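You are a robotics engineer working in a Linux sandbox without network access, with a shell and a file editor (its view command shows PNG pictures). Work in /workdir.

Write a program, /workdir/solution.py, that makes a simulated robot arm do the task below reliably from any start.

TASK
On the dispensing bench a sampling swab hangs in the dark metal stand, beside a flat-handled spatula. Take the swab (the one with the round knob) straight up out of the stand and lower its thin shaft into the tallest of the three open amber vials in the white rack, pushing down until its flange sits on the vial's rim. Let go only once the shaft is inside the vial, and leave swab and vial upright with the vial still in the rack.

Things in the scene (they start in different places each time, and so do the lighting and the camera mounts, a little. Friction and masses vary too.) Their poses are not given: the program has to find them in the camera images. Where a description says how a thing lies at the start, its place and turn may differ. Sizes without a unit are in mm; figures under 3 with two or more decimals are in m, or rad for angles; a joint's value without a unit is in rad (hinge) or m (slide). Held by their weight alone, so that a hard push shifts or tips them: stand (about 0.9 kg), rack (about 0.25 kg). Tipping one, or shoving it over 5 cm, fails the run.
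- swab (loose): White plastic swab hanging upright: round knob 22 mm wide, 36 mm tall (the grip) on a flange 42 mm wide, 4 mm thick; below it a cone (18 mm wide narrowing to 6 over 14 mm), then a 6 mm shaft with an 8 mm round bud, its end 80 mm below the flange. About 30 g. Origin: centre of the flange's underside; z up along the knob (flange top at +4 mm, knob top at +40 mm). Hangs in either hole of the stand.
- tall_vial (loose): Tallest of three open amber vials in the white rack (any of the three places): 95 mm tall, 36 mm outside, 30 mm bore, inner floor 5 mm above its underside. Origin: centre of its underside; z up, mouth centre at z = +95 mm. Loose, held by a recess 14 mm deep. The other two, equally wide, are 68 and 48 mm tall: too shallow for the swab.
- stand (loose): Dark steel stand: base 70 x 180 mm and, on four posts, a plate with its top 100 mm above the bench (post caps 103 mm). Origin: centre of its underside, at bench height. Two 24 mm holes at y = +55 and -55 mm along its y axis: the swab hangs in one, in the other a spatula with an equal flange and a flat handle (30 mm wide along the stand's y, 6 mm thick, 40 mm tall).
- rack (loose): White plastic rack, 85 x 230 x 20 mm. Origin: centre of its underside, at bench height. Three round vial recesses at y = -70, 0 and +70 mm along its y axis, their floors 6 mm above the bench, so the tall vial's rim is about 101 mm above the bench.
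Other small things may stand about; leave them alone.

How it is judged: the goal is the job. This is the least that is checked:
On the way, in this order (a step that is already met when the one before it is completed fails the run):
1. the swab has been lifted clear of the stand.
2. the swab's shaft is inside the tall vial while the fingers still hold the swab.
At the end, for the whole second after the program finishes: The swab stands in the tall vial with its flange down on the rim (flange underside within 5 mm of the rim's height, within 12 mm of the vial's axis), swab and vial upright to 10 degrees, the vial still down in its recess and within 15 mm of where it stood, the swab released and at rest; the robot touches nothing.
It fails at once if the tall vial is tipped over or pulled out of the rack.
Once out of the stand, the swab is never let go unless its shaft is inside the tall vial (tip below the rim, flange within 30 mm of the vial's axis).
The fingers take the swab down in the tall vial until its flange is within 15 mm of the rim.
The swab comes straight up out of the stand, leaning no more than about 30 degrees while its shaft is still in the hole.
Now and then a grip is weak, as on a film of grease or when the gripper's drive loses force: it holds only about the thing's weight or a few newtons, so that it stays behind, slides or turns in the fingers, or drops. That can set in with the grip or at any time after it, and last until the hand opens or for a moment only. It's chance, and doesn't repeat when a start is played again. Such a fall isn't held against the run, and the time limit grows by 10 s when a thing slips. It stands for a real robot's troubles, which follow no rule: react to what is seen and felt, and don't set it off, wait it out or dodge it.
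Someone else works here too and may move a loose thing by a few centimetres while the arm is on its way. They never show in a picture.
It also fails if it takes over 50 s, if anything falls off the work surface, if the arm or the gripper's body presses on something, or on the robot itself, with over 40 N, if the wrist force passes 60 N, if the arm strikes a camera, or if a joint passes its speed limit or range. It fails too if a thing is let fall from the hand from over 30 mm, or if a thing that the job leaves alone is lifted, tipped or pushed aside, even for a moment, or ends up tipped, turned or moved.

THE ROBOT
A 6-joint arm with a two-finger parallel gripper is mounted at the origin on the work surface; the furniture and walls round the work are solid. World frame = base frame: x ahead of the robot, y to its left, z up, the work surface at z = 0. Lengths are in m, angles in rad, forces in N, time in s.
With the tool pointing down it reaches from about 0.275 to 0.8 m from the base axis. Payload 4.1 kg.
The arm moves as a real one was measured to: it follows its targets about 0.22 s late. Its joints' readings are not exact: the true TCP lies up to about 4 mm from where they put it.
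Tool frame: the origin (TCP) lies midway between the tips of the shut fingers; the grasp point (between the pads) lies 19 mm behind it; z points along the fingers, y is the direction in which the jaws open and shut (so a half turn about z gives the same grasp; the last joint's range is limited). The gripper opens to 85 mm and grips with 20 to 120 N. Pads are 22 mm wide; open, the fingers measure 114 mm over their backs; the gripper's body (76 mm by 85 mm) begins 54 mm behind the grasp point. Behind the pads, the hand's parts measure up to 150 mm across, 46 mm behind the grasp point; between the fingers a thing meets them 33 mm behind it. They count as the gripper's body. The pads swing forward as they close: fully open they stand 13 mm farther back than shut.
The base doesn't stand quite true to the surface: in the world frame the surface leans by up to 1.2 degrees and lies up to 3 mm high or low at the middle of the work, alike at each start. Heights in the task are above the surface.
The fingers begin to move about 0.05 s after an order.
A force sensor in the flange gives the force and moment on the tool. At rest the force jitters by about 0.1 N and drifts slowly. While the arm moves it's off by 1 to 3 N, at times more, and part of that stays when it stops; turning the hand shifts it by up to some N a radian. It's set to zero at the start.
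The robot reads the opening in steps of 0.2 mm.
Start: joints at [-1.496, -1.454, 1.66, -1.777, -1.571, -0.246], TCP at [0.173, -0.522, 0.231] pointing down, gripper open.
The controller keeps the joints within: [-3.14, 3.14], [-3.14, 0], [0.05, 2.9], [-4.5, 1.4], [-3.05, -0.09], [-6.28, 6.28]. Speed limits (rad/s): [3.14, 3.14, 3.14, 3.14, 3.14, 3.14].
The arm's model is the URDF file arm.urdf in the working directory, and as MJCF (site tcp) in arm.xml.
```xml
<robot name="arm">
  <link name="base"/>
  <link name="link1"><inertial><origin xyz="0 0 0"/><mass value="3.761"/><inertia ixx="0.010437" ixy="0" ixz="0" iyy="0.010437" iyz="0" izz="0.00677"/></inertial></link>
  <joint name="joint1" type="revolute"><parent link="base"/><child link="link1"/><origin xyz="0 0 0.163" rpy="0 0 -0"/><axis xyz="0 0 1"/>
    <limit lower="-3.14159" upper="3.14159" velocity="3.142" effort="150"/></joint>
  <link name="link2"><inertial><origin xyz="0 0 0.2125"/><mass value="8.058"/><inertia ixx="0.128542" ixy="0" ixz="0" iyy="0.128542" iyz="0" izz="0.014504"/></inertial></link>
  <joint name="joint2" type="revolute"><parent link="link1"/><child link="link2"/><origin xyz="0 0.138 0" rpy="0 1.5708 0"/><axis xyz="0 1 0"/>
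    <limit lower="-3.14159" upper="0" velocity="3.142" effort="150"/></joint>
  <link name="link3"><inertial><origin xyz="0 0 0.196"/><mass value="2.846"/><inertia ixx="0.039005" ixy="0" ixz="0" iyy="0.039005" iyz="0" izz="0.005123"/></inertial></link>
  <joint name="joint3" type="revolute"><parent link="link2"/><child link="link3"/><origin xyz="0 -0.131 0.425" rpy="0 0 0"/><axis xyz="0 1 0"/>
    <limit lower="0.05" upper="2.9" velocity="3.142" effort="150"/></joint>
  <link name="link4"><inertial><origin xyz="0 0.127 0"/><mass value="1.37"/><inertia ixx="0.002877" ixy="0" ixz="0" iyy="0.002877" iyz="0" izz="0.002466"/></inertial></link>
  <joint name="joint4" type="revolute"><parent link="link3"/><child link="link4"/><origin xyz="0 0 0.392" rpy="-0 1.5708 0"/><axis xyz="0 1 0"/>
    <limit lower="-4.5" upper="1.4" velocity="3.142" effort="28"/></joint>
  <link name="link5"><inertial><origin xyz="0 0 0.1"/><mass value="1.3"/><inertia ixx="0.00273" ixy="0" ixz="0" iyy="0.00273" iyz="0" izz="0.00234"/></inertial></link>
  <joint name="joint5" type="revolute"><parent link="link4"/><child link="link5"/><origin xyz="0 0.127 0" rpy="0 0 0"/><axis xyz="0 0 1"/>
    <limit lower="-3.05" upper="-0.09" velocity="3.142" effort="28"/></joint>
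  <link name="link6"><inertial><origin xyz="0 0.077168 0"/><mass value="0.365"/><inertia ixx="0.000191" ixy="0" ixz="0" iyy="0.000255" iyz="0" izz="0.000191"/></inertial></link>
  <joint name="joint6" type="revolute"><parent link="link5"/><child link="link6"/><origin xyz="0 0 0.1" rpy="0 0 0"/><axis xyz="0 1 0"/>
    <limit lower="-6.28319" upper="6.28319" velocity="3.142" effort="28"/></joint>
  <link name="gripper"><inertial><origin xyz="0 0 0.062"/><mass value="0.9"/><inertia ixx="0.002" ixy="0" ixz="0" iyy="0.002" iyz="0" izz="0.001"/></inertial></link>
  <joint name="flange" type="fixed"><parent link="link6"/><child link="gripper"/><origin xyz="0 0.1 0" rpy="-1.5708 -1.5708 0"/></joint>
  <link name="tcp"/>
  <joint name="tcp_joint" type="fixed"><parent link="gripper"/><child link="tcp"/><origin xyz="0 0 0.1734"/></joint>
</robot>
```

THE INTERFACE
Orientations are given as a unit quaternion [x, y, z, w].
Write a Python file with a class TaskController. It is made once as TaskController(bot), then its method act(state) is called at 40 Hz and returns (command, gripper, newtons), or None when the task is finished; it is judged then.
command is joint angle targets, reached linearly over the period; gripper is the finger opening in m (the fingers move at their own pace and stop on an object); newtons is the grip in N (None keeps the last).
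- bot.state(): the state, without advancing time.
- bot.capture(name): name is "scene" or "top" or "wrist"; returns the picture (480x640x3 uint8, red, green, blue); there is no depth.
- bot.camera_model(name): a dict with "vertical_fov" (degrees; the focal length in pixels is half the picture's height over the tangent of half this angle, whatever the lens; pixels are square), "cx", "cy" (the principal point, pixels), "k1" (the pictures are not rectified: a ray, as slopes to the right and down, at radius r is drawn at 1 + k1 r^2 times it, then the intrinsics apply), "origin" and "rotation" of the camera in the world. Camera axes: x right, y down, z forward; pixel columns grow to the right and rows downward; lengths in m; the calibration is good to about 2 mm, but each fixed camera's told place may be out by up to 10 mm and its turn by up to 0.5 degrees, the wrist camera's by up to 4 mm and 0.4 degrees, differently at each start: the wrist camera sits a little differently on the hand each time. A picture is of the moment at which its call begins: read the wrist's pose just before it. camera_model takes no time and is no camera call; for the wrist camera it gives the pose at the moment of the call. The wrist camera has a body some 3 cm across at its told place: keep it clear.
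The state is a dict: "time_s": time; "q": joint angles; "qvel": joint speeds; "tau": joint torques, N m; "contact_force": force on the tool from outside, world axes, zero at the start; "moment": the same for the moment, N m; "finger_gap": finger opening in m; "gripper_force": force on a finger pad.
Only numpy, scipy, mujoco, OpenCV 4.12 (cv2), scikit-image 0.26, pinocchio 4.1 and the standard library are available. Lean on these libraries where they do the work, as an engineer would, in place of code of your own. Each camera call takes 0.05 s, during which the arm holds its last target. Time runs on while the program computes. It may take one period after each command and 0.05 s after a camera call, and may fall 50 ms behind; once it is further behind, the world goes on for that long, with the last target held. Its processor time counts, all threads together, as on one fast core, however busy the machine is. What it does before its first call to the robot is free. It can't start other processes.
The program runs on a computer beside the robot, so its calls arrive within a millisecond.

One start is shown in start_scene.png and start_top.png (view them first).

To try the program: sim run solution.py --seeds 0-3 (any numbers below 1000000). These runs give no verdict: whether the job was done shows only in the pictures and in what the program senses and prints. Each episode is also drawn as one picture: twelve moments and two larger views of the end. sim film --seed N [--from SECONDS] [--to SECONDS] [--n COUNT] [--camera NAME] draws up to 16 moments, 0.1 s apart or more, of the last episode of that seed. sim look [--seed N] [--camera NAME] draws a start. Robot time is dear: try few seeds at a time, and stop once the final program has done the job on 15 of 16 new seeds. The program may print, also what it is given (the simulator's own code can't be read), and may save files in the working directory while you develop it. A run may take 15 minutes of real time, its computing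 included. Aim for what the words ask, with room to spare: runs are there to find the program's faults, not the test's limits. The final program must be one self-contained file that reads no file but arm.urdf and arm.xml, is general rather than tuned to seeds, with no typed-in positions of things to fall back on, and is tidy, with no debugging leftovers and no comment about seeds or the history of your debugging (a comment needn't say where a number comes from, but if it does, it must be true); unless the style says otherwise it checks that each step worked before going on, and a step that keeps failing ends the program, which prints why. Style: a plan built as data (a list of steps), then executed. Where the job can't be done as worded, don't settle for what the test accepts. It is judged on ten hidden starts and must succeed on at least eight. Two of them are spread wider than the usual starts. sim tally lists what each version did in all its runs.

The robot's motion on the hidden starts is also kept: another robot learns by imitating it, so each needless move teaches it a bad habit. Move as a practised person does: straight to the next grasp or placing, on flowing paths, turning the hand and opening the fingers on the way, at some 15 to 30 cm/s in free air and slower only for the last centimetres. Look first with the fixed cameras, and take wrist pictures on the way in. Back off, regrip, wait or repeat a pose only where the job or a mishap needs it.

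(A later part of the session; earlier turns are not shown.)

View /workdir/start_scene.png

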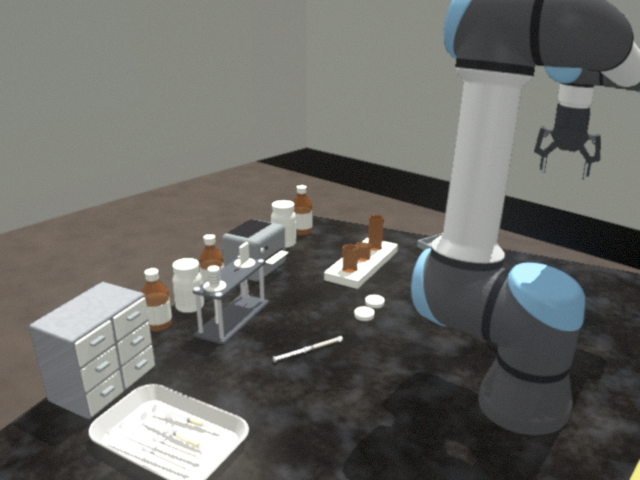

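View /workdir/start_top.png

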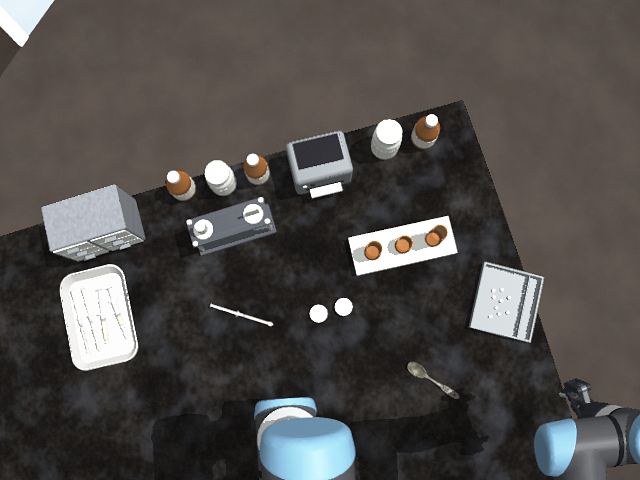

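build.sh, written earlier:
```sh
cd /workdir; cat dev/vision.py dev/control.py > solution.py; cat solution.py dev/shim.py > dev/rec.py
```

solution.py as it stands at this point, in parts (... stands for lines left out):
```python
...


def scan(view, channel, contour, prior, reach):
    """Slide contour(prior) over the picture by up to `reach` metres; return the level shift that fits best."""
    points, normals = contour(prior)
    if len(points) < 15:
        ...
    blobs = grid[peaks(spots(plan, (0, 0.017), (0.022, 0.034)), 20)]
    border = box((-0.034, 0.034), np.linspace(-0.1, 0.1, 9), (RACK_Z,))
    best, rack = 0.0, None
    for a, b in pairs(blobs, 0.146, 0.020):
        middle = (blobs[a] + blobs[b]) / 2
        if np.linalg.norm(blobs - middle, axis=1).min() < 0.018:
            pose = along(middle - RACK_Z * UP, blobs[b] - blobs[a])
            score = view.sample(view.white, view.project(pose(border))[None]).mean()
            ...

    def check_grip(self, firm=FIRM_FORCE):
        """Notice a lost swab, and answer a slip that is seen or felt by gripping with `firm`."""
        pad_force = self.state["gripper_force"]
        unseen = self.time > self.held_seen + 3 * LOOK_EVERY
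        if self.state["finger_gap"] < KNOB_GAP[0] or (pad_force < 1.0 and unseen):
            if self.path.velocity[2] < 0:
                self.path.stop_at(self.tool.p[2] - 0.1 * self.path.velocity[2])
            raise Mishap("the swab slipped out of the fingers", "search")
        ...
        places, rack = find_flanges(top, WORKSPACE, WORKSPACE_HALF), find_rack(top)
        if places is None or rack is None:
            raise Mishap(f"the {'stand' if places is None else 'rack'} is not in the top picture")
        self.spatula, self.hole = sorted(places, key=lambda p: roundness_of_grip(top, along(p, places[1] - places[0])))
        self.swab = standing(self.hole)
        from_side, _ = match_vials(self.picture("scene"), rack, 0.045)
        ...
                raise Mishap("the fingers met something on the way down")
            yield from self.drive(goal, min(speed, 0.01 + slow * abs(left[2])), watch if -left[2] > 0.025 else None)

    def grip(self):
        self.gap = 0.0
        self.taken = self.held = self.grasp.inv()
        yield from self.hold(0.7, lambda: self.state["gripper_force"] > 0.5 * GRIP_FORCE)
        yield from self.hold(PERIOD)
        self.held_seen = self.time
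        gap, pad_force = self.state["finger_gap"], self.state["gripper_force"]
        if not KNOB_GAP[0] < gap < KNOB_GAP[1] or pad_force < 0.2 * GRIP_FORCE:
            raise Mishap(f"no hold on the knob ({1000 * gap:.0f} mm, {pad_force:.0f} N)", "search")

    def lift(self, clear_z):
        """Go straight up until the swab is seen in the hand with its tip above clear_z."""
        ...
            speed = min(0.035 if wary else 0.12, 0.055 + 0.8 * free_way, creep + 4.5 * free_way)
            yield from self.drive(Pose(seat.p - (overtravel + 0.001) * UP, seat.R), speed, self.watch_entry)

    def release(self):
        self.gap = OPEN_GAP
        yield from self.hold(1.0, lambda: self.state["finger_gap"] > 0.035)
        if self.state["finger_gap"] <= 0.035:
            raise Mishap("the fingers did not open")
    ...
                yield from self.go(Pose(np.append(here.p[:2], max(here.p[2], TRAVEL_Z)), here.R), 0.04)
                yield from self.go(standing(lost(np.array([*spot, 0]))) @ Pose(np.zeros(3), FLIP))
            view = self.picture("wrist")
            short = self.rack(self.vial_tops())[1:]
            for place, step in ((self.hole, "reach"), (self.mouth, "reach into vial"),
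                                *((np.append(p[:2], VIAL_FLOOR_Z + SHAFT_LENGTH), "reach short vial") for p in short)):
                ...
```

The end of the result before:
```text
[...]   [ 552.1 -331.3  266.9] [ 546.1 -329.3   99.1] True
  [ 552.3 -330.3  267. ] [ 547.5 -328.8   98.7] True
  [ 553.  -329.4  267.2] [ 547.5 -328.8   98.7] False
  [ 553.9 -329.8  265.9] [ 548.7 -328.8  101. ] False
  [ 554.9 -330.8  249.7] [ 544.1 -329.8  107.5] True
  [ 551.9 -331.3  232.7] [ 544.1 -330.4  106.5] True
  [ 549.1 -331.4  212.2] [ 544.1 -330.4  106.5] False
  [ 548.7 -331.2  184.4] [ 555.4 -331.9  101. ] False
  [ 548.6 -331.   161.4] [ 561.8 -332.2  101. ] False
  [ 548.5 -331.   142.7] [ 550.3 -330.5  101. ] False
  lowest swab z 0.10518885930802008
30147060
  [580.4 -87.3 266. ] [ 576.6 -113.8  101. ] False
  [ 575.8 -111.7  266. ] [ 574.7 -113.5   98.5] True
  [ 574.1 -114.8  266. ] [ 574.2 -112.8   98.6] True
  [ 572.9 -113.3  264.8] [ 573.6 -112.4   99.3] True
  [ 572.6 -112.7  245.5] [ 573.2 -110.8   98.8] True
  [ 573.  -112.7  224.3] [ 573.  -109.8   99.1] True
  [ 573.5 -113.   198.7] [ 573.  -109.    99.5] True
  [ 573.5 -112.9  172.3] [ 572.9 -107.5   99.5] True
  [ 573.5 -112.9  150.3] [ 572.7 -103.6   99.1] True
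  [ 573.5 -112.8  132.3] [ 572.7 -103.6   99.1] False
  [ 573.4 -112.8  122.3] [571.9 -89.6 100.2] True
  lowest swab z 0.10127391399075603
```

```bash
cd /workdir; python3 - <<'E'
def R(a,b):
    global s
    assert s.count(a)==1,(a,s.count(a)); s=s.replace(a,b)
s=open('dev/control.py').read()
R('''        pad_force = self.state["gripper_force"]
        unseen = self.time > self.held_seen + 3 * LOOK_EVERY
        if self.state["finger_gap"] < KNOB_GAP[0] or (pad_force < 1.0 and unseen):
''','''        gap, pad_force = self.state["finger_gap"], self.state["gripper_force"]
        unseen = self.time > self.held_seen + 3 * LOOK_EVERY
        if gap < KNOB_GAP[0] / 2 or (pad_force < 1.0 and (gap < KNOB_GAP[0] or unseen)):
''')
a=s.index("            short = self.rack(");b=s.index("            if spot:\n                fallen")
s=s[:a]+'''            sockets = [(self.hole, "reach"), (self.mouth, "reach into vial")]
            sockets += [(np.append(top[:2], VIAL_FLOOR_Z + SHAFT_LENGTH), "reach short vial")
                        for top in self.rack(self.vial_tops())[1:]]
            for place, step in sockets:
                if view.inside(view.project(place), 25):
                    found, support = self.locate_head(view, place, 0.02)
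                    if support > 0.55:
                        self.swab, self.target_seen = standing(found), self.time
                        return step
'''+s[b:]
R('''        self.spatula, self.hole = sorted(places, key=lambda p: roundness_of_grip(top, along(p, places[1] - places[0])))''',
'''        across = places[1] - places[0]
        self.spatula, self.hole = sorted(places, key=lambda place: roundness_of_grip(top, along(place, across)))''')
R("    def grip(self):\n",'    def grip(self):\n        """Close on the knob, and check the opening and the pads\' force."""\n')
R("    def release(self):\n",'    def release(self):\n        """Open the fingers; only ever follows the insertion."""\n')
open('dev/control.py','w').write(s)
s=open('dev/vision.py').read()
R("pairs(blobs, 0.146, 0.020)","pairs(blobs, 2 * RECESS_Y[2] + 0.005, 0.025)");R(".min() < 0.018",".min() < 0.022")
R("return the level shift that fits best.","return the pose that fits best.")
open('dev/vision.py','w').write(s)
E
sh dev/build.sh 0.45; awk 'length>120{print FILENAME": "FNR}' solution.py; python3 -m pyflakes solution.py 2>&1 | head; sed -n '1,420p' solution.py
```

```bash
cd /workdir; sleep 1; sed -n '/^# -* the job/,$p' solution.py
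```

```text
"""Take the swab out of its stand and seat it in the tallest vial.

The fixed cameras give the rough places of stand and rack. The wrist camera,
calibrated on the fingertips, follows them on the way in and watches the swab
in the hand. The job itself is the list PLAN at the end of the file.
"""
import itertools
from collections import Counter, deque
from dataclasses import dataclass, field
from functools import cached_property, partial
from typing import Callable

import cv2
import mujoco
import numpy as np
from scipy.spatial.transform import Rotation

cv2.setNumThreads(1)

UP = np.array([0.0, 0.0, 1.0])


# ------------------------------------------------------------------ geometry

@dataclass
class Pose:
    p: np.ndarray
    R: np.ndarray

    def __call__(self, points):
        return points @ self.R.T + self.p

    def __matmul__(self, other):
        return Pose(self(other.p), self.R @ other.R)

    def inv(self):
        return Pose(-self.p @ self.R, self.R.T)


def turn(rotvec):
    return Rotation.from_rotvec(rotvec).as_matrix()


def upright(p, yaw=0.0):
    return Pose(np.array(p, float), turn(yaw * UP))


def along(p, y_axis):
    """Upright pose at p whose y axis has the given heading."""
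    return upright(p, np.arctan2(-y_axis[0], y_axis[1]))


def lying(p, axis):
    """Pose at p with z along axis and y level."""
    y = np.cross(axis, UP) / norm(np.cross(axis, UP))
    return Pose(np.array(p, float), np.c_[np.cross(y, axis), y, axis])


def bearing(p):
    return np.arctan2(p[1], p[0])


def norm(v):
    return float(np.linalg.norm(v))


def lathe(*profile):
    """Vertices of a convex solid of revolution, from (radius, z) pairs."""
    a = np.linspace(0, 2 * np.pi, 32, endpoint=False)
    return np.vstack([np.c_[r * np.cos(a), r * np.sin(a), np.full(len(a), z)] for r, z in profile])


def box(xs, ys, zs):
    return np.array(list(itertools.product(xs, ys, zs)), float)


# Things are lists of convex parts, each in the thing's own frame.
PLATE_Z, RIM_Z, RACK_Z = 0.100, 0.101, 0.020
CLUTTER_Z = 0.12                         # height assumed for other bulky things
SHAFT_LENGTH, KNOB_TOP, FLANGE_TOP, FLANGE_RADIUS = 0.080, 0.040, 0.004, 0.021
FLANGE = lathe((FLANGE_RADIUS, 0), (FLANGE_RADIUS, FLANGE_TOP))
KNOB = lathe((0.011, FLANGE_TOP), (0.011, KNOB_TOP))
KNOB_END = lathe((0.0108, KNOB_TOP))
SHAFT = lathe((0.003, 0), (0.003, -0.064))
BUD = lathe((0.003, -0.062), (0.004, -0.065), (0.004, -0.076), (0.0028, -0.0788), (0.0005, -SHAFT_LENGTH))
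CONE = lathe((0.009, 0), (0.003, -0.014))
HANDLE = box((-0.003, 0.003), (-0.015, 0.015), (FLANGE_TOP, 0.044))
SWAB_HEAD = [FLANGE, KNOB]
SWAB = [FLANGE, KNOB, CONE, SHAFT, BUD]
SPATULA_HEAD = [FLANGE, HANDLE]
PIVOT = upright(0.027 * UP)              # the middle of the knob's gripped part
HOLE_SPACING = 0.110
POST_CAPS = box((-0.024, 0.024), (-0.079, 0.079), (0.0,))
RECESS_Y = (-0.070, 0.0, 0.070)
VIAL_ORDERS = list(itertools.permutations((RIM_Z, 0.074, 0.054)))
VIAL_RADIUS, RIM_RADIUS, VIAL_FLOOR_Z = 0.018, 0.0165, 0.011
TALL_VIAL = lathe((VIAL_RADIUS, RACK_Z - RIM_Z), (VIAL_RADIUS, 0))


def vials(order):
    return [lathe((VIAL_RADIUS, RACK_Z), (VIAL_RADIUS, top)) + (0, y, 0)
            for y, top in zip(RECESS_Y, order)]


# -------------------------------------------------------------------- vision

CELL = 0.002                             # of a plan view
WORKSPACE, WORKSPACE_HALF = np.array([0.42, 0.0, 0.0]), 0.52   # the square ahead of the arm that is searched
EDGE = np.array([1, 1, 0, -1, -1]) / 2   # bright inside, dark outside; half-pixel steps


class View:
    """A picture together with the camera that took it."""

    def __init__(self, model, image):
        self.image = image
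        self.pose = Pose(np.array(model["origin"], float),
                         Rotation.from_quat(model["rotation"]).as_matrix())
        self.focal = image.shape[0] / 2 / np.tan(np.radians(model["vertical_fov"]) / 2)
        self.centre = np.array([model["cx"], model["cy"]])
        self.k1 = model["k1"]
        self.red, self.green, self.blue = (c.astype(np.float32) for c in cv2.split(image))

    @cached_property
    def white(self):
        return cv2.sqrt(cv2.min(cv2.min(self.red, self.green), self.blue) + 10)

    @cached_property
    def orange(self):
        return (self.red - self.blue) / 12

    @cached_property
    def amber(self):
        """1 on amber glass, 0 elsewhere."""
        saturation = (self.red - self.blue) / (self.red + self.blue + 30)
        return np.clip(np.minimum(10 * saturation - 1.1, (self.red - self.green) / 10 - 0.7), 0, 1)

    def project(self, points):
        c = (points - self.pose.p) @ self.pose.R
        slope = c[..., :2] / np.maximum(c[..., 2:], 1e-3)
        r2 = np.minimum(slope[..., :1] ** 2 + slope[..., 1:] ** 2, 1.5)
        return self.centre + self.focal * slope * (1 + self.k1 * r2)

    def on_plane(self, pixel, z):
        slope = drawn = (pixel - self.centre) / self.focal
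        for _ in range(6):
            slope = drawn / (1 + self.k1 * (slope @ slope))
        ray = self.pose.R @ np.append(slope, 1.0)
        return self.pose.p + ray * (z - self.pose.p[2]) / ray[2]

    def inside(self, pixels, margin=0):
        size = np.array(self.image.shape[1::-1])
        return np.all((pixels >= margin) & (pixels < size - margin), axis=-1)

    def sample(self, channel, pixels):
        return cv2.remap(channel, pixels.astype(np.float32), None, cv2.INTER_LINEAR,
                         borderMode=cv2.BORDER_REPLICATE)

    def plan(self, channel, centre, half):
        """The channel redrawn on the level plane through centre, and each cell's place."""
        a = np.arange(-half, half, CELL)
        grid = np.stack(np.meshgrid(a, a, [0.0], indexing="ij"), -1)[:, :, 0] + centre
        return self.sample(channel, self.project(grid)), grid


def spots(plan, inner, outer):
    """Contrast of a ring of radii `inner` against one of radii `outer`, for every cell."""
    n = int(outer[1] / CELL) + 1
    r = np.hypot(*np.mgrid[-n:n + 1, -n:n + 1]) * CELL
    a, b = ((r >= lo) & (r <= hi) for lo, hi in (inner, outer))
    return cv2.filter2D(plan, -1, (a / a.sum() - b / b.sum()).astype(np.float32))


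def peaks(score, count):
    top = (score == cv2.dilate(score, np.ones((11, 11), np.uint8))) & (score > 0.2 * score.max())
    rows, cols = np.nonzero(top)
    best = np.argsort(-score[rows, cols])[:count]
    return rows[best], cols[best]


def pairs(points, spacing, tolerance):
    gap = np.linalg.norm(points[:, None] - points, axis=-1)
    return np.argwhere(np.triu(np.abs(gap - spacing) < tolerance))


def outline(view, parts, occluders=(), spacing=3.0):
    """Points in space along the visible silhouette of convex parts, and their outward pixel normals."""
    hulls = []
    for part in [*parts, *occluders]:
        pixels = view.project(part)
        corner = cv2.convexHull(pixels.astype(np.float32), returnPoints=False)[:, 0]
        corner = np.append(corner, corner[0])
        side = np.diff(pixels[corner], axis=0)
        length = np.maximum(np.linalg.norm(side, axis=1), 1e-6)
        hulls.append((part[corner], pixels[corner[:-1]], side[:, ::-1] * (1, -1) / length[:, None], length))
    points, normals = [], []
    for k, (corners, _, normal, length) in enumerate(hulls[:len(parts)]):
        ends = np.cumsum(length)
        s = np.arange(0.5, ends[-1], max(spacing, ends[-1] / 100))
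        i = np.searchsorted(ends, s)
        point = corners[i + 1] + ((ends[i] - s) / length[i])[:, None] * (corners[i] - corners[i + 1])
        pixel = view.project(point)
        seen = view.inside(pixel, 3)
        for _, start, out, _ in hulls[:k] + hulls[k + 1:]:
            seen &= (pixel @ out.T - (start * out).sum(1)).max(1) > 1.5
        points.append(point[seen])
        normals.append(normal[i][seen])
    return np.vstack(points), np.vstack(normals)


def edge_offsets(view, channel, points, normals, reach, kernel=EDGE, least=0.8):
    """How far along each normal the kernel answers best, in pixels, and whether it answers at all."""
    pad = len(kernel) // 2
    steps = np.arange(-2 * reach - 1 - pad, 2 * reach + 2 + pad) / 2
    profile = view.sample(channel, view.project(points)[:, None] + steps[:, None] * normals[:, None])
    answer = np.lib.stride_tricks.sliding_window_view(profile, len(kernel), axis=1) @ kernel
    steps = steps[pad + 1:-pad - 1]
    before, here, after = answer[:, :-2], answer[:, 1:-1], answer[:, 2:]
    merit = np.where((here >= before) & (here >= after) & (here > least),
                     np.minimum(here, 3 * least) * (1 - 0.5 * np.abs(steps) / reach), 0)
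    at = np.arange(len(points)), merit.argmax(1)
    bend = np.maximum(2 * here[at] - before[at] - after[at], 1e-6)
    return steps[at[1]] + np.clip((after[at] - before[at]) / bend, -1, 1) / 4, merit[at] > 0


def fit(view, channel, contour, prior, sigma, reaches=(8, 5, 3, 2), **edge):
    """Pull contour(pose) onto the picture's edges.

    sigma is the prior's uncertainty: three shifts and three turns in the thing's own frame.
    Returns the pose and the share of the contour that lies on an edge.
    """
    sigma = np.asarray(sigma, float)
    x, pose, support = np.zeros(6), prior, 0.0
    for reach in reaches:
        points, normals = contour(pose)
        if len(points) < 15:
            return prior, 0.0
        offset, found = edge_offsets(view, channel, points, normals, reach, **edge)
        motions = [np.broadcast_to(a, points.shape) for a in prior.R.T]
        motions += [np.cross(a, points - pose.p) for a in prior.R.T]
        moved = view.project(points + 1e-5 * np.array(motions)) - view.project(points)
        J = (moved * normals).sum(-1).T / 1e-5 * sigma
        step = np.zeros(6)
        for scale in 0.8 + reach * np.array([1.0, 0.6, 0.4, 0.3, 0.2]):
            weight = 0.5 * found / (1 + ((offset - J @ step) / scale) ** 2) ** 2
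            step = np.linalg.solve(J.T * weight @ J + np.eye(6), J.T * weight @ offset - x)
        x = x + step
        pose = prior @ Pose((x * sigma)[:3], turn((x * sigma)[3:]))
        support = np.mean(found & (np.abs(offset - J @ step) < 1.0))
    return pose, support


def scan(view, channel, contour, prior, reach):
    """Slide contour(prior) over the picture by up to `reach` metres; return the pose that fits best."""
    points, normals = contour(prior)
    if len(points) < 15:
        return prior
    per_metre = view.focal / norm(prior.p - view.pose.p)
    zoom = min(1.0, min(900, 100 / reach) / per_metre)
    slack = int(reach * per_metre * zoom)
    pixels = view.project(points) * zoom
    corner = pixels.min(0)
    size = (pixels.max(0) - corner).astype(int) + 2 * slack + 3
    window = cv2.warpAffine(cv2.blur(channel, (3, 3)), np.c_[zoom * np.eye(2), slack - corner], tuple(size),
                            borderMode=cv2.BORDER_REPLICATE)
    dx, dy = cv2.Sobel(window, -1, 1, 0), cv2.Sobel(window, -1, 0, 1)
    steep = np.maximum(cv2.magnitude(dx, dy), 4.0)
    dx, dy = dx / steep, dy / steep
    span = 2 * slack + 1
    score = np.zeros((span, span), np.float32)
    for (u, v), (nu, nv) in zip(np.rint(pixels - corner).astype(int), normals.tolist()):
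        cells = np.s_[v:v + span, u:u + span]
        score += np.maximum(-nu * dx[cells] - nv * dy[cells], 0) ** 2
    at = np.array(cv2.minMaxLoc(score)[3])
    return Pose(view.on_plane(view.project(prior.p) + (at - slack) / zoom, prior.p[2]), prior.R)


def silhouette(view, parts, occluders=()):
    return lambda pose: outline(view, [pose(part) for part in parts], occluders)


def fit_held(view, parts, occluders, prior, reaches):
    """Fit the swab between the pads, where it can only pivot about the knob's middle or slide a little.

    The silhouette alone hardly tells a tilt from a change of distance; the size of the knob's end does.
    """
    def contour(middle):
        pose = middle @ PIVOT.inv()
        pieces = [silhouette(view, parts, occluders)(pose)]
        if pose.inv()(view.pose.p)[2] > 2 * KNOB_TOP:
            pieces.append(outline(view, [pose(KNOB_END)], spacing=5.0))
        return tuple(np.vstack(piece) for piece in zip(*pieces))

    middle, support = fit(view, view.white, contour, prior @ PIVOT, (0.001, 0.0007, 0.0015, 0.008, 0.025, 0), reaches)
    return middle @ PIVOT.inv(), support


def find_flanges(view, centre, half):
    """Places of the two flanges on the stand: white discs between four post caps. None if unseen."""
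    plan, grid = view.plan(np.log(view.white), np.array([*centre[:2], PLATE_Z + FLANGE_TOP]), half)
    roundness = np.zeros_like(plan)
    directions = lathe((1 / CELL, 0))[::2, :2]
    for direction in directions:
        inner, outer = (np.roll(plan, np.rint(r * direction).astype(int), (0, 1)) for r in (0.018, 0.025))
        roundness += np.clip((inner - outer) / 0.2, 0, 1) / len(directions)
    cells = peaks(cv2.blur(roundness, (3, 3)), 30)
    discs, roundness = grid[cells], roundness[cells]
    small = cv2.morphologyEx(plan, cv2.MORPH_TOPHAT, cv2.getStructuringElement(cv2.MORPH_ELLIPSE, (9, 9)))
    caps = cv2.dilate(cv2.erode(small, np.ones((3, 3), np.uint8)), np.ones((5, 5), np.uint8))
    best, places = 1.3, None
    for a, b in pairs(discs, HOLE_SPACING, 0.010):
        cells = (along((discs[a] + discs[b]) / 2, discs[b] - discs[a])(POST_CAPS) - grid[0, 0]) / CELL
        cap = view.sample(caps, cells[None, :, 1::-1])
        score = min(roundness[a], roundness[b]) + np.clip(cap / 0.2, 0, 1).mean()
        if score > best:
            best, places = score, discs[[a, b]] - FLANGE_TOP * UP
    return places


def roundness_of_grip(view, pose):
    """Positive if the flange at pose (y along the stand) carries the round knob, negative if the flat handle."""
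    shares = []
    for head in (SWAB_HEAD, SPATULA_HEAD):
        fitted, _ = fit(view, view.white, silhouette(view, head), pose, (0.003, 0.003, 0.003, 0, 0, 0), (4, 2))
        points, normals = outline(view, [fitted(head[1])], spacing=1.0)
        if len(points) == 0:
            return 0.0
        rising, falling = (edge_offsets(view, view.white, points, normals, 1, kernel, 0.5)[1]
                           for kernel in (EDGE, -EDGE))
        shares.append(np.mean(rising | falling))
    return shares[0] - shares[1]


def find_rack(view):
    """Rough pose of the rack: three amber spots in a row, on white. None if unseen."""
    plan, grid = view.plan(view.amber, WORKSPACE + RACK_Z * UP, WORKSPACE_HALF)
    blobs = grid[peaks(spots(plan, (0, 0.017), (0.022, 0.034)), 20)]
    border = box((-0.034, 0.034), np.linspace(-0.1, 0.1, 9), (RACK_Z,))
    best, rack = 0.0, None
    for a, b in pairs(blobs, 2 * RECESS_Y[2] + 0.005, 0.025):
        middle = (blobs[a] + blobs[b]) / 2
        if np.linalg.norm(blobs - middle, axis=1).min() < 0.022:
            pose = along(middle - RACK_Z * UP, blobs[b] - blobs[a])
            score = view.sample(view.white, view.project(pose(border))[None]).mean()
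            if score > best:
                best, rack = score, pose
    return rack


def find_clutter(view, known):
    """Upright columns (x, y, radius, top) over whatever is bulky and not among the known columns."""
    plan, grid = view.plan(view.white + 10 * view.amber, WORKSPACE + CLUTTER_Z / 2 * UP, WORKSPACE_HALF)
    bulky = (plan > 1.45 * np.percentile(plan, 25)).astype(np.uint8)
    bulky = cv2.morphologyEx(bulky, cv2.MORPH_CLOSE, np.ones((3, 3), np.uint8))
    outlines, _ = cv2.findContours(bulky, cv2.RETR_CCOMP, cv2.CHAIN_APPROX_SIMPLE)
    for shape in outlines:
        if cv2.contourArea(shape) * CELL ** 2 < 0.015:       # dark lids and panels
            cv2.fillPoly(bulky, [shape], 1)
    bulky = cv2.morphologyEx(bulky, cv2.MORPH_OPEN, cv2.getStructuringElement(cv2.MORPH_ELLIPSE, (23, 23)))
    places = grid[::5, ::5][bulky[::5, ::5] > 0][:, :2]
    apart = np.linalg.norm(places[:, None] - known[:, :2], axis=-1) - known[:, 2]
    return np.array([(x, y, 0.005, CLUTTER_Z) for x, y in places[apart.min(1) > 0.025]]).reshape(-1, 4)


def paint(size, shapes):
    """A float mask of the given (width, height) with the shapes' convex hulls filled in."""
    mask = np.zeros(size[::-1], np.uint8)
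    for shape in shapes:
        cv2.fillConvexPoly(mask, cv2.convexHull((shape * 16).astype(np.int32)), 1, shift=4)
    return mask.astype(np.float32)


def match_vials(view, rack, reach, occluders=()):
    """Slide the vials' silhouettes over the amber in the picture, for each order they may stand in.

    Returns each order's score (1 is a perfect match) and the rack's pose that goes with it.
    """
    anchor = rack(0.05 * UP)
    per_metre = view.focal / norm(anchor - view.pose.p)
    zoom = min(1.0, 600 / per_metre)
    drawn = np.array([[view.project(rack(vial)) * zoom for vial in vials(order)] for order in VIAL_ORDERS])
    corner = drawn.min((0, 1, 2)) - 4
    size = np.minimum(drawn.max((0, 1, 2)) + 4 - corner, 400).astype(int)
    slack = int(reach * per_metre * zoom)
    clear = 1 - paint(view.image.shape[1::-1], [view.project(part) for part in occluders])
    amber, clear = (cv2.warpAffine(channel, np.c_[zoom * np.eye(2), slack - corner], tuple(size + 2 * slack))
                    for channel in (view.amber * clear, clear))
    masks = [paint(size, shapes - corner) for shapes in drawn]
    present = cv2.matchTemplate(amber, cv2.dilate(np.max(masks, 0), np.ones((5, 5), np.uint8)), cv2.TM_CCORR)
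    scores, poses = [], []
    for mask in masks:
        overlap, expected = (cv2.matchTemplate(window, mask, cv2.TM_CCORR) for window in (amber, clear))
        expected = 0.8 * expected + 0.2 * float(mask.sum())      # hiding the vials is no way to match them
        _, score, _, at = cv2.minMaxLoc(2 * overlap / (present + expected + 1))
        found = view.on_plane(view.project(anchor) + (np.array(at) - slack) / zoom, anchor[2])
        scores.append(score)
        poses.append(Pose(rack.p + found - anchor, rack.R))
    return np.array(scores), poses


def fit_rim(view, prior, occluders=()):
    """Fit the bright ring of a vial's rim. Returns the mouth's centre and the support."""
    ring = lathe((RIM_RADIUS, 0))
    half = max(2, round(0.003 * view.focal / norm(prior - view.pose.p)))
    ridge = np.r_[-np.ones(half) / half, 2 * np.ones(half | 1) / (half | 1), -np.ones(half) / half] / 2
    pose, support = fit(view, view.orange, lambda pose: outline(view, [pose(ring)], occluders, 2.0),
                        upright(prior), (0.005, 0.005, 0.006, 0, 0, 0), (6, 4, 3, 2), kernel=ridge, least=0.6)
    return pose.p, support


def find_fallen(view, near, occluders):
    """The swab lying on the bench within about 20 cm of `near`, and the support for it."""
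    def sparse(pose):
        return outline(view, [pose(part) for part in (FLANGE, KNOB, SHAFT, BUD)], spacing=4.0)

    rough = []
    for heading in np.radians(np.arange(0, 360, 18)):
        start = lying(np.append(near[:2], FLANGE_RADIUS), np.array([np.cos(heading), np.sin(heading), 0.0]))
        rough.append(fit(view, view.white, sparse, scan(view, view.white, sparse, start, 0.2),
                         (0, 0.006, 0.006, 0.15, 0, 0), (10, 5)))
```

```text
# ------------------------------------------------------------------- the job

OPEN_GAP, NARROW_GAP = 0.052, 0.031      # round the standing knob, and round the lying one
KNOB_GAP = (0.018, 0.027)                # finger openings that mean the knob is held
GRIP_FORCE, FIRM_FORCE = 20.0, 70.0      # N: the usual grip, and the answer to a slip in free air
TOP_GRASP = Pose(0.014 * UP, FLIP)       # the tool in the swab's frame
TRAVEL_Z = 0.23                          # fingertips over everything on the bench
CARRY_Z = 0.17                           # swab's tip over the spatula's handle
SEARCH_Z = 0.28
TOUCH_FORCE = 4.0                        # N
LOOK_EVERY = 0.22                        # s
SHARP_SPEED = 0.22                       # m/s; pictures taken faster may be blurred
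TRIES = 3

# How the swab can move between the pads, in its own frame: along its axis, or about the knob's middle.
SLIPS = [upright(-slide * UP) for slide in (0.004, 0.008, 0.012, 0.016, 0.020, -0.004, -0.008)]
SLIPS += [PIVOT @ Pose(np.zeros(3), turn([0, tilt, 0])) @ PIVOT.inv() for tilt in (0.12, -0.12, 0.25, -0.25)]


def slanted_grasp(angle, roll):
    """The tool in a lying swab's frame: at `angle` to its axis, rolled about it, clear of flange and bench."""
    tips = np.array([-0.005 + 0.023 * abs(np.sin(roll)), 0.0, FLANGE_TOP + 0.005 + 0.011 * np.sin(angle)])
    return upright(np.zeros(3), roll) @ Pose(tips, turn([0, angle, 0]) @ FLIP)


def standing(p):
    """An upright pose at p that faces away from the base."""
    return upright(p, bearing(p))


class Mishap(Exception):
    """A step went wrong; `resume` names the step to go on from, if not the same one."""

    def __init__(self, why, resume=None):
        super().__init__(why)
        self.resume = resume


class TaskController:
    def __init__(self, bot):
        self.bot, self.arm = bot, Arm()
        self.state = self.time = self.tool = self.path = self.path_time = self.deadline = None
        self.q, self.gap, self.force = None, None, GRIP_FORCE
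        self.speed = 0.0
        self.mount = np.zeros(3)         # correction to the wrist camera's place, tool frame
        self.hole = self.spatula = None  # the two places in the stand
        self.swab = self.rack = self.mouth = self.clutter = None
        self.order_votes = np.zeros(len(VIAL_ORDERS))
        self.grasp = TOP_GRASP           # the planned grasp
        self.taken = self.held = TOP_GRASP.inv()   # the swab in the tool frame: since the last slip, and last seen
        self.seat_turn = 0.0             # turn of the swab about the vial's axis when it is put in
        self.target_seen = self.held_seen = self.slip_noticed = self.looked = -np.inf
        self.run = self.execute()

    def act(self, state):
        self.sense(state)
        return next(self.run, None)

    def execute(self):
        """Run the plan; a mishap leads to the step it names, and a step that keeps failing ends the run."""
        self.q, self.gap = self.state["q"], self.state["finger_gap"]
        self.path, self.path_time = Path(self.tool), self.time
        steps = {step.name: step for step in PLAN}
        failures, step = Counter(), PLAN[0]
        while step:
            self.deadline = self.time + step.longest
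            try:
                moves = step.action(self, **step.settings)
                chosen = yield from moves or ()
                step = steps.get(chosen or step.then)
            except Mishap as mishap:
                print(f"{self.time:.1f} s, {step.name}: {mishap}")
                failures[step.name] += 1
                if failures[step.name] >= step.tries:
                    print(f"Giving up at step '{step.name}' after {step.tries} tries: {mishap}.")
                    return
                step = steps[mishap.resume or step.name]
        print(f"Done after {self.time:.1f} s: the swab stands in the tall vial.")

    # Sensing

    def sense(self, state):
        tool = self.arm.pose(state["q"])
        if self.state and state["time_s"] > self.time + PERIOD / 2:
            self.speed = norm(tool.p - self.tool.p) / (state["time_s"] - self.time)
        self.state, self.time, self.tool = state, state["time_s"], tool

    def picture(self, camera):
        self.sense(self.bot.state())
        view = View(self.bot.camera_model(camera), self.bot.capture(camera))
        if camera == "wrist":
            view.pose.p += self.tool.R @ self.mount
        return view

    def finger_shapes(self):
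        return [self.tool(part) for part in fingers(self.state["finger_gap"])]

    def hand_shapes(self):
        """What hides the bench from the wrist camera while the swab is held."""
        return self.finger_shapes() + [(self.tool @ self.held)(part) for part in (FLANGE, KNOB, SHAFT, BUD)]

    def locate_head(self, view, place, reach):
        """Flange and knob of the upright swab near place, and the support. A blurred picture leaves the height."""
        contour = silhouette(view, SWAB_HEAD, self.finger_shapes())
        pose = scan(view, view.white, contour, upright(place), reach)
        pose, support = fit(view, view.white, contour, pose,
                            (0.005, 0.005, 0.008 * (self.speed < SHARP_SPEED), 0, 0, 0))
        return pose.p, support * (abs(pose.p[2] - PLATE_Z) < 0.025)

    def watch_stand(self, view):
        """Follow the swab in the stand, and make sure it is not the spatula."""
        if not view.inside(view.project(self.hole), 25):
            return
        across = self.spatula - self.hole
        place, support = self.locate_head(view, self.hole, 0.07)
        roundness = roundness_of_grip(view, along(place, across))
        if roundness < -0.1:
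            for side in (1, -1):
                other, backing = self.locate_head(view, place + side * across, 0.025)
                if backing > support and roundness_of_grip(view, along(other, across)) > 0.1:
                    self.hole, self.spatula = other, place
                    self.swab = standing(other)
                    return
        elif support > 0.4:
            if support > 0.6 and roundness > 0 and self.speed < SHARP_SPEED:
                self.target_seen = self.time
            else:                        # good enough to steer by, but not for the height
                place = view.on_plane(view.project(place), self.hole[2])
            self.hole, self.spatula, self.swab = place, place + across, standing(place)

    def watch_standing(self, view):
        """Follow the swab where it stands in a vial."""
        place, support = self.locate_head(view, self.swab.p, 0.02)
        if support > 0.45:
            self.swab, self.target_seen = standing(place), self.time

    def watch_fallen(self, view):
        """Follow the swab where it lies on the bench."""
        contour = silhouette(view, SWAB, self.finger_shapes())
        pose, support = fit(view, view.white, contour, scan(view, view.white, contour, self.swab, 0.02),
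                            (0.004, 0.004, 0.004, 0.08, 0.04, 0))
        if support > 0.5:
            self.swab, self.target_seen = lying(pose.p, pose.R[:, 2]), self.time

    def vial_tops(self):
        """The vials' mouths in the rack's frame, the tallest first."""
        order = VIAL_ORDERS[self.order_votes.argmax()]
        return np.array([(0, y, top) for top, y in sorted(zip(order, RECESS_Y), reverse=True)])

    def watch_rack(self, view):
        """Follow the tall vial's mouth."""
        if not view.inside(view.project(self.mouth), 25):
            return
        in_front = self.hand_shapes()
        scores, poses = match_vials(view, self.rack, 0.08, in_front)
        matched = scores.max() > 0.55    # a slanted hand may see the tall vial only
        near = self.mouth
        if matched:
            self.order_votes += scores
            self.rack = poses[self.order_votes.argmax()]
            near = self.rack(self.vial_tops()[0])
        rough = scan(view, view.orange, silhouette(view, [TALL_VIAL], in_front), upright(near), 0.02).p
        rim, support = fit_rim(view, rough, in_front)
        if support > 0.6 and abs(rim[2] - RIM_Z) < 0.015 and self.speed < SHARP_SPEED:
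            self.mouth, self.target_seen = rim, self.time
        elif matched and (self.time > self.target_seen + 2 * LOOK_EVERY or norm((rough - self.mouth)[:2]) > 0.012):
            self.mouth, self.target_seen = rough if support > 0.35 else near, -np.inf

    def watch_hand(self, view):
        """Measure how the swab lies between the fingers: as it was taken, or else slid or pivoted."""
        pads, start = self.finger_shapes(), self.tool @ self.taken
        pose, support = fit_held(view, SWAB_HEAD, pads, start, (5, 3, 2))
        if support < 0.65:
            slipped, backing = max((fit_held(view, SWAB_HEAD, pads, start @ slip, (4, 2)) for slip in SLIPS),
                                   key=lambda found: found[1])
            if backing > max(0.65, support + 0.2):
                start = pose = slipped
                self.taken, self.slip_noticed = self.tool.inv() @ slipped, self.time
            elif support < 0.5:
                return
        if pose(-SHAFT_LENGTH * UP)[2] > RIM_Z + 0.005:      # the shaft is in plain view
            pose, _ = fit_held(view, SWAB, pads, start, (6, 4, 3, 2))
        self.held, self.held_seen = self.tool.inv() @ pose, self.time

    def watch_carry(self, view):
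        self.watch_hand(view)
        self.watch_rack(view)

    def watch_entry(self, view):
        """While the shaft goes in, check that the vial is still round it."""
        self.watch_hand(view)
        scores, poses = match_vials(view, self.rack, 0.05, self.hand_shapes())
        order = self.order_votes.argmax()
        if scores[order] > 0.6 and norm(poses[order].p - self.rack.p) > 0.015:
            self.rack = poses[order]
            self.mouth = self.rack(self.vial_tops()[0])
            raise Mishap("the vial has moved", "carry")

    def check_grip(self, firm=FIRM_FORCE):
        """Notice a lost swab, and answer a slip that is seen or felt by gripping with `firm`."""
        gap, pad_force = self.state["finger_gap"], self.state["gripper_force"]
        unseen = self.time > self.held_seen + 3 * LOOK_EVERY
        if gap < KNOB_GAP[0] / 2 or (pad_force < 1.0 and (gap < KNOB_GAP[0] or unseen)):
            if self.path.velocity[2] < 0:
                self.path.stop_at(self.tool.p[2] - 0.1 * self.path.velocity[2])
            raise Mishap("the swab slipped out of the fingers", "search")
        if pad_force < 0.75 * GRIP_FORCE:
            self.slip_noticed = self.time
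        if self.time < self.slip_noticed + LOOK_EVERY:
            self.force = firm

    # Moving

    def drive(self, goal, climb=CLIMB, watch=None):
        """One period on the way to goal, then a wrist picture for `watch` if one is due."""
        if self.time > self.deadline:
            raise Mishap("it takes too long")
        for _ in range(int(np.clip(round((self.time - self.path_time) / PERIOD), 1, 3))):
            self.path.advance(goal, climb)
        self.path_time = self.time
        looking = watch is not None and self.time >= self.looked + LOOK_EVERY
        # The target stands still during a picture, so it is sent half that pause ahead.
        q = self.arm.solve(self.path.pose(SERVO_LEAD + PERIOD * looking), self.q)
        if q is None:
            raise Mishap("the goal is out of reach")
        self.q = self.q + np.clip(q - self.q, -JOINT_RATE * PERIOD, JOINT_RATE * PERIOD)
        yield self.q, self.gap, self.force
        if looking:
            self.looked = self.time
            watch(self.picture("wrist"))

    def hold(self, longest, until=lambda: False):
        goal, end = self.path.rest(), self.time + longest
        while self.time < end and not until():
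            yield from self.drive(goal)

    def go(self, goal, tolerance=0.003):
        while norm(goal.p - self.tool.p) > tolerance or norm(self.path.turn_left(goal)) > 10 * tolerance:
            yield from self.drive(goal)

    def home_in(self, target, height, gate, watch, sight=np.inf, check=lambda: None):
        """Travel at `height` and curve down onto target(); pass `gate` above it only when lined up."""
        waiting = self.time
        while True:
            check()
            goal, here = target(), self.path.pose()
            off = norm((goal.p - here.p)[:2]) + 0.1 * norm(self.path.turn_left(goal))
            above = here.p[2] - goal.p[2]
            lined_up = off < 0.005 and self.time < self.target_seen + 3 * LOOK_EVERY
            if lined_up and above < gate:
                return
            if off > 0.02 or lined_up:
                waiting = self.time
            elif self.time > waiting + 2.0:
                raise Mishap("the wrist camera does not find the target")
            aim = goal
            if not lined_up:
                aim = Pose(goal.p + min(gate + 0.9 * off, max(gate, height - goal.p[2])) * UP, goal.R)
                if above < gate - 0.008:
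                    aim = Pose(np.append(here.p[:2], aim.p[2]), here.R)
            descent = min(CLIMB, 0.11 + 1.6 * max(above - gate, 0))
            yield from self.drive(aim, descent if aim.p[2] < here.p[2] else CLIMB, watch if off < sight else None)

    def grasp_pose(self):
        return self.swab @ self.grasp

    def seat_pose(self):
        """The tool with the swab upright, the flange on the rim and the middle of the shaft on the vial's axis."""
        R = upright(self.mouth, bearing(self.mouth) + self.seat_turn).R @ self.taken.R.T
        middle = SHAFT_LENGTH / 2 * UP
        return Pose(self.mouth - middle - R @ self.held(-middle), R)

    # Steps

    def calibrate(self):
        """Correct the wrist camera's place by where it sees the fingertips."""
        view = self.picture("wrist")
        contour = silhouette(view, finger_strips(self.state["finger_gap"]))
        seen = scan(view, view.white, contour, self.tool, 0.008)
        seen, support = fit(view, view.white, contour, seen, (0.004, 0.004, 0.004, 0, 0, 0))
        shift = (self.tool.p - seen.p) @ self.tool.R
        if support > 0.6 and norm(shift) < 0.01:
            self.mount += shift
        else:
            print("The fingertips are not clear in the picture; using the wrist camera's told place.")

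    def survey(self):
        """Find swab and tall vial with the fixed cameras."""
        top = self.picture("top")
        places, rack = find_flanges(top, WORKSPACE, WORKSPACE_HALF), find_rack(top)
        if places is None or rack is None:
            raise Mishap(f"the {'stand' if places is None else 'rack'} is not in the top picture")
        across = places[1] - places[0]
        self.spatula, self.hole = sorted(places, key=lambda place: roundness_of_grip(top, along(place, across)))
        self.swab = standing(self.hole)
        from_side, _ = match_vials(self.picture("scene"), rack, 0.045)
        from_above, poses = match_vials(top, rack, 0.02)
        self.order_votes = from_side + from_above
        self.rack = poses[self.order_votes.argmax()]
        self.mouth = self.rack(self.vial_tops()[0])
        self.clutter = find_clutter(top, self.fixtures())

    def reach(self, watch, gap=OPEN_GAP, gate=0.040, speed=0.11, slow=8.0):
        """Bring the open fingers round the knob; `slow` is the final speed per metre still to go."""
        self.gap, self.force = gap, GRIP_FORCE
        watch = partial(watch, self)
        yield from self.home_in(self.grasp_pose, TRAVEL_Z, gate, watch, sight=0.20)
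        free = self.state["contact_force"][2]
        while True:
            goal = self.grasp_pose()
            left = goal.p - self.tool.p
            if norm(left) < 0.002 and self.state["finger_gap"] > gap - 0.005:
                return
            if norm((goal.p - self.path.p)[:2]) > 0.012:
                raise Mishap("the swab has moved")
            if self.state["contact_force"][2] - free > 2 * TOUCH_FORCE:
                self.path.stop_at(self.tool.p[2] + 0.002)
                yield from self.hold(0.3)
                if norm(left) < 0.008:
                    return
                self.target_seen = -np.inf
                raise Mishap("the fingers met something on the way down")
            yield from self.drive(goal, min(speed, 0.01 + slow * abs(left[2])), watch if -left[2] > 0.025 else None)

    def grip(self):
        """Close on the knob, and check the opening and the pads' force."""
        self.gap = 0.0
        self.taken = self.held = self.grasp.inv()
        yield from self.hold(0.7, lambda: self.state["gripper_force"] > 0.5 * GRIP_FORCE)
        yield from self.hold(PERIOD)
        self.held_seen = self.time
        gap, pad_force = self.state["finger_gap"], self.state["gripper_force"]
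        if not KNOB_GAP[0] < gap < KNOB_GAP[1] or pad_force < 0.2 * GRIP_FORCE:
            raise Mishap(f"no hold on the knob ({1000 * gap:.0f} mm, {pad_force:.0f} N)", "search")

    def lift(self, clear_z):
        """Go straight up until the swab is seen in the hand with its tip above clear_z."""
        start, began = self.path.pose(), self.time
        goal = Pose(np.append(start.p[:2], CARRY_Z + SHAFT_LENGTH + self.grasp.p[2]), start.R)
        while (self.tool @ self.held)(-SHAFT_LENGTH * UP)[2] < clear_z or self.held_seen <= began:
            self.check_grip()
            yield from self.drive(goal, watch=self.watch_hand)

    def carry(self, gate):
        """Bring the swab's tip to `gate` above the middle of the tall vial's mouth."""
        self.target_seen = -np.inf
        height = CARRY_Z + SHAFT_LENGTH + self.seat_pose().p[2] - self.mouth[2]
        yield from self.home_in(self.seat_pose, height, SHAFT_LENGTH + gate, self.watch_carry, check=self.check_grip)

    def insert(self, creep, creep_from, overtravel):
        """Lower the shaft into the vial until the flange is felt on the rim."""
        seat = self.seat_pose()
        recent = deque([self.state["contact_force"][2]], maxlen=16)
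        while True:
            above = (self.tool @ self.held).p[2] - self.mouth[2]
            if above < SHAFT_LENGTH - 0.01:
                self.force = GRIP_FORCE      # a light grip slides before it can push too hard
            self.check_grip(firm=self.force)
            push = self.state["contact_force"][2] - np.median(recent)
            recent.append(self.state["contact_force"][2])
            if push > (TOUCH_FORCE if above < 0.01 else 2 * TOUCH_FORCE):
                self.path.stop_at(self.tool.p[2])
                if above > 0.01:
                    raise Mishap("the swab met something above the rim", "carry")
                return
            if self.tool.p[2] < seat.p[2] - overtravel:      # a weak grip slides before it pushes that hard
                return
            free_way = max(above + self.path.p[2] - self.tool.p[2] - creep_from, 0)
            wary = self.time < self.slip_noticed + 2 * LOOK_EVERY
            speed = min(0.035 if wary else 0.12, 0.055 + 0.8 * free_way, creep + 4.5 * free_way)
            yield from self.drive(Pose(seat.p - (overtravel + 0.001) * UP, seat.R), speed, self.watch_entry)

    def release(self):
        """Open the fingers; only ever follows the insertion."""
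        self.gap = OPEN_GAP
        yield from self.hold(1.0, lambda: self.state["finger_gap"] > 0.035)
        if self.state["finger_gap"] <= 0.035:
            raise Mishap("the fingers did not open")

    def withdraw(self, distance):
        """Leave straight up, and look whether the swab stands on the rim."""
        start = self.path.pose()
        yield from self.go(Pose(start.p + distance * UP, start.R))
        place, support = self.locate_head(self.picture("wrist"), self.mouth, 0.008)
        if support < 0.3 or norm(place - self.mouth) > 0.012:
            raise Mishap("the swab is not seen on the rim", "search")

    def search(self, spots):
        """Find the swab after it has left the fingers; returns the step that fetches it."""
        self.gap, self.force, self.target_seen = OPEN_GAP, GRIP_FORCE, -np.inf
        self.grasp, self.seat_turn = TOP_GRASP, 0.0
        lost = standing(np.append(self.path.pose(0.2).p[:2], SEARCH_Z))
        yield from self.hold(0.6, lambda: self.speed < 0.1 and self.state["finger_gap"] > 0.04)
        for spot in [None, *spots]:
            if spot:
                here = self.path.rest()
                yield from self.go(Pose(np.append(here.p[:2], max(here.p[2], TRAVEL_Z)), here.R), 0.04)
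                yield from self.go(standing(lost(np.array([*spot, 0]))) @ Pose(np.zeros(3), FLIP))
            view = self.picture("wrist")
            sockets = [(self.hole, "reach"), (self.mouth, "reach into vial")]
            sockets += [(np.append(top[:2], VIAL_FLOOR_Z + SHAFT_LENGTH), "reach short vial")
                        for top in self.rack(self.vial_tops())[1:]]
            for place, step in sockets:
                if view.inside(view.project(place), 25):
                    found, support = self.locate_head(view, place, 0.02)
                    if support > 0.55:
                        self.swab, self.target_seen = standing(found), self.time
                        return step
            if spot:
                fallen, support = find_fallen(view, self.tool.p, self.finger_shapes())
                if support > 0.6:
                    self.swab = lying(fallen.p, fallen.R[:, 2])
                    return "settle"
        raise Mishap("the swab is nowhere to be seen")

    def fixtures(self):
        """Stand, spatula, rack and vials as upright columns (x, y, radius, top)."""
        stand = np.linspace(self.hole, self.spatula, 5)
        rack = self.rack(np.outer(np.linspace(-0.085, 0.085, 9), [0, 1, 0]))
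        return np.array([(x, y, 0.045, 0.105) for x, y, _ in stand]
                        + [(*self.spatula[:2], FLANGE_RADIUS, 0.145)]
                        + [(x, y, 0.0425, RACK_Z) for x, y, _ in rack]
                        + [(x, y, VIAL_RADIUS, top) for x, y, top in self.rack(self.vial_tops())])

    def settle(self):
        """Watch the fallen swab until it has stopped rolling."""
        while True:
            before = self.swab
            yield from self.hold(0.3)
            self.watch_fallen(self.picture("wrist"))
            if self.target_seen < self.time:
                raise Mishap("the swab has rolled out of sight", "search")
            if norm(self.swab.p - before.p) < 0.002:
                return

    def plan_pick_up(self, slants, rolls, turns):
        """Choose a slanted grasp of the lying swab from which the arm can also stand it in the vial."""
        columns, picks = np.vstack([self.fixtures(), self.clutter]), []
        for slant, roll in np.radians(list(itertools.product(slants, rolls))):
            grasp = slanted_grasp(np.arccos(self.swab.R[2, 2]) - slant, roll)
            q = self.arm.rehearse(self.q, self.swab @ grasp, TRAVEL_Z)
            room = -np.inf if q is None else self.arm.clearance(q, columns)
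            if room > -0.004:                # the spheres are a little generous, and the way down is felt for
                picks.append((abs(slant - np.pi / 4) + abs(roll) - 100 * min(room, 0.008), grasp, q))
        for _, grasp, picking in sorted(picks, key=lambda pick: pick[0]):
            seats = []
            for seat_turn in np.pi + np.radians(turns):
                q = self.arm.rehearse(picking, upright(self.mouth, bearing(self.mouth) + seat_turn) @ grasp, TRAVEL_Z)
                if q is not None and self.arm.clearance(q, columns) > 0.008:
                    seats.append((np.abs(q - picking).max(), seat_turn))
            if seats:
                self.grasp, self.seat_turn = grasp, min(seats)[1]
                return
        raise Mishap("the hand can't get at the swab where it lies")


@dataclass
class Step:
    name: str
    action: Callable
    then: str | None                     # the next step, unless the action chooses one
    settings: dict = field(default_factory=dict)
    tries: int = TRIES
    longest: float = 12.0                # s


Job = TaskController
PLAN = [
    Step("calibrate", Job.calibrate, "survey"),
    Step("survey", Job.survey, "reach"),
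    Step("reach", Job.reach, "grip", dict(watch=Job.watch_stand)),
    Step("grip", Job.grip, "lift"),
    Step("lift", Job.lift, "carry", dict(clear_z=PLATE_Z)),
    Step("carry", Job.carry, "insert", dict(gate=0.012)),
    Step("insert", Job.insert, "release", dict(creep=0.012, creep_from=0.003, overtravel=0.008)),
    Step("release", Job.release, "withdraw"),
    Step("withdraw", Job.withdraw, None, dict(distance=0.065)),

    # Only after the swab has slipped out of the fingers:
    Step("search", Job.search, None,
         dict(spots=[(0, 0), (0.10, 0), (0, -0.18), (-0.12, 0), (0, 0.18)]), tries=1, longest=20.0),
    Step("reach into vial", Job.reach, "grip in vial", dict(watch=Job.watch_standing)),
    Step("grip in vial", Job.grip, "insert"),
    Step("reach short vial", Job.reach, "grip", dict(watch=Job.watch_standing)),
    Step("settle", Job.settle, "plan pick-up", longest=5.0),
    Step("plan pick-up", Job.plan_pick_up, "reach fallen",
         dict(slants=(30, 45, 55), rolls=(0, -15, 15), turns=range(-90, 91, 30)), tries=1),
    Step("reach fallen", Job.reach, "grip",
         dict(watch=Job.watch_fallen, gap=NARROW_GAP, gate=0.130, speed=0.06, slow=2.0), tries=2),
]
```

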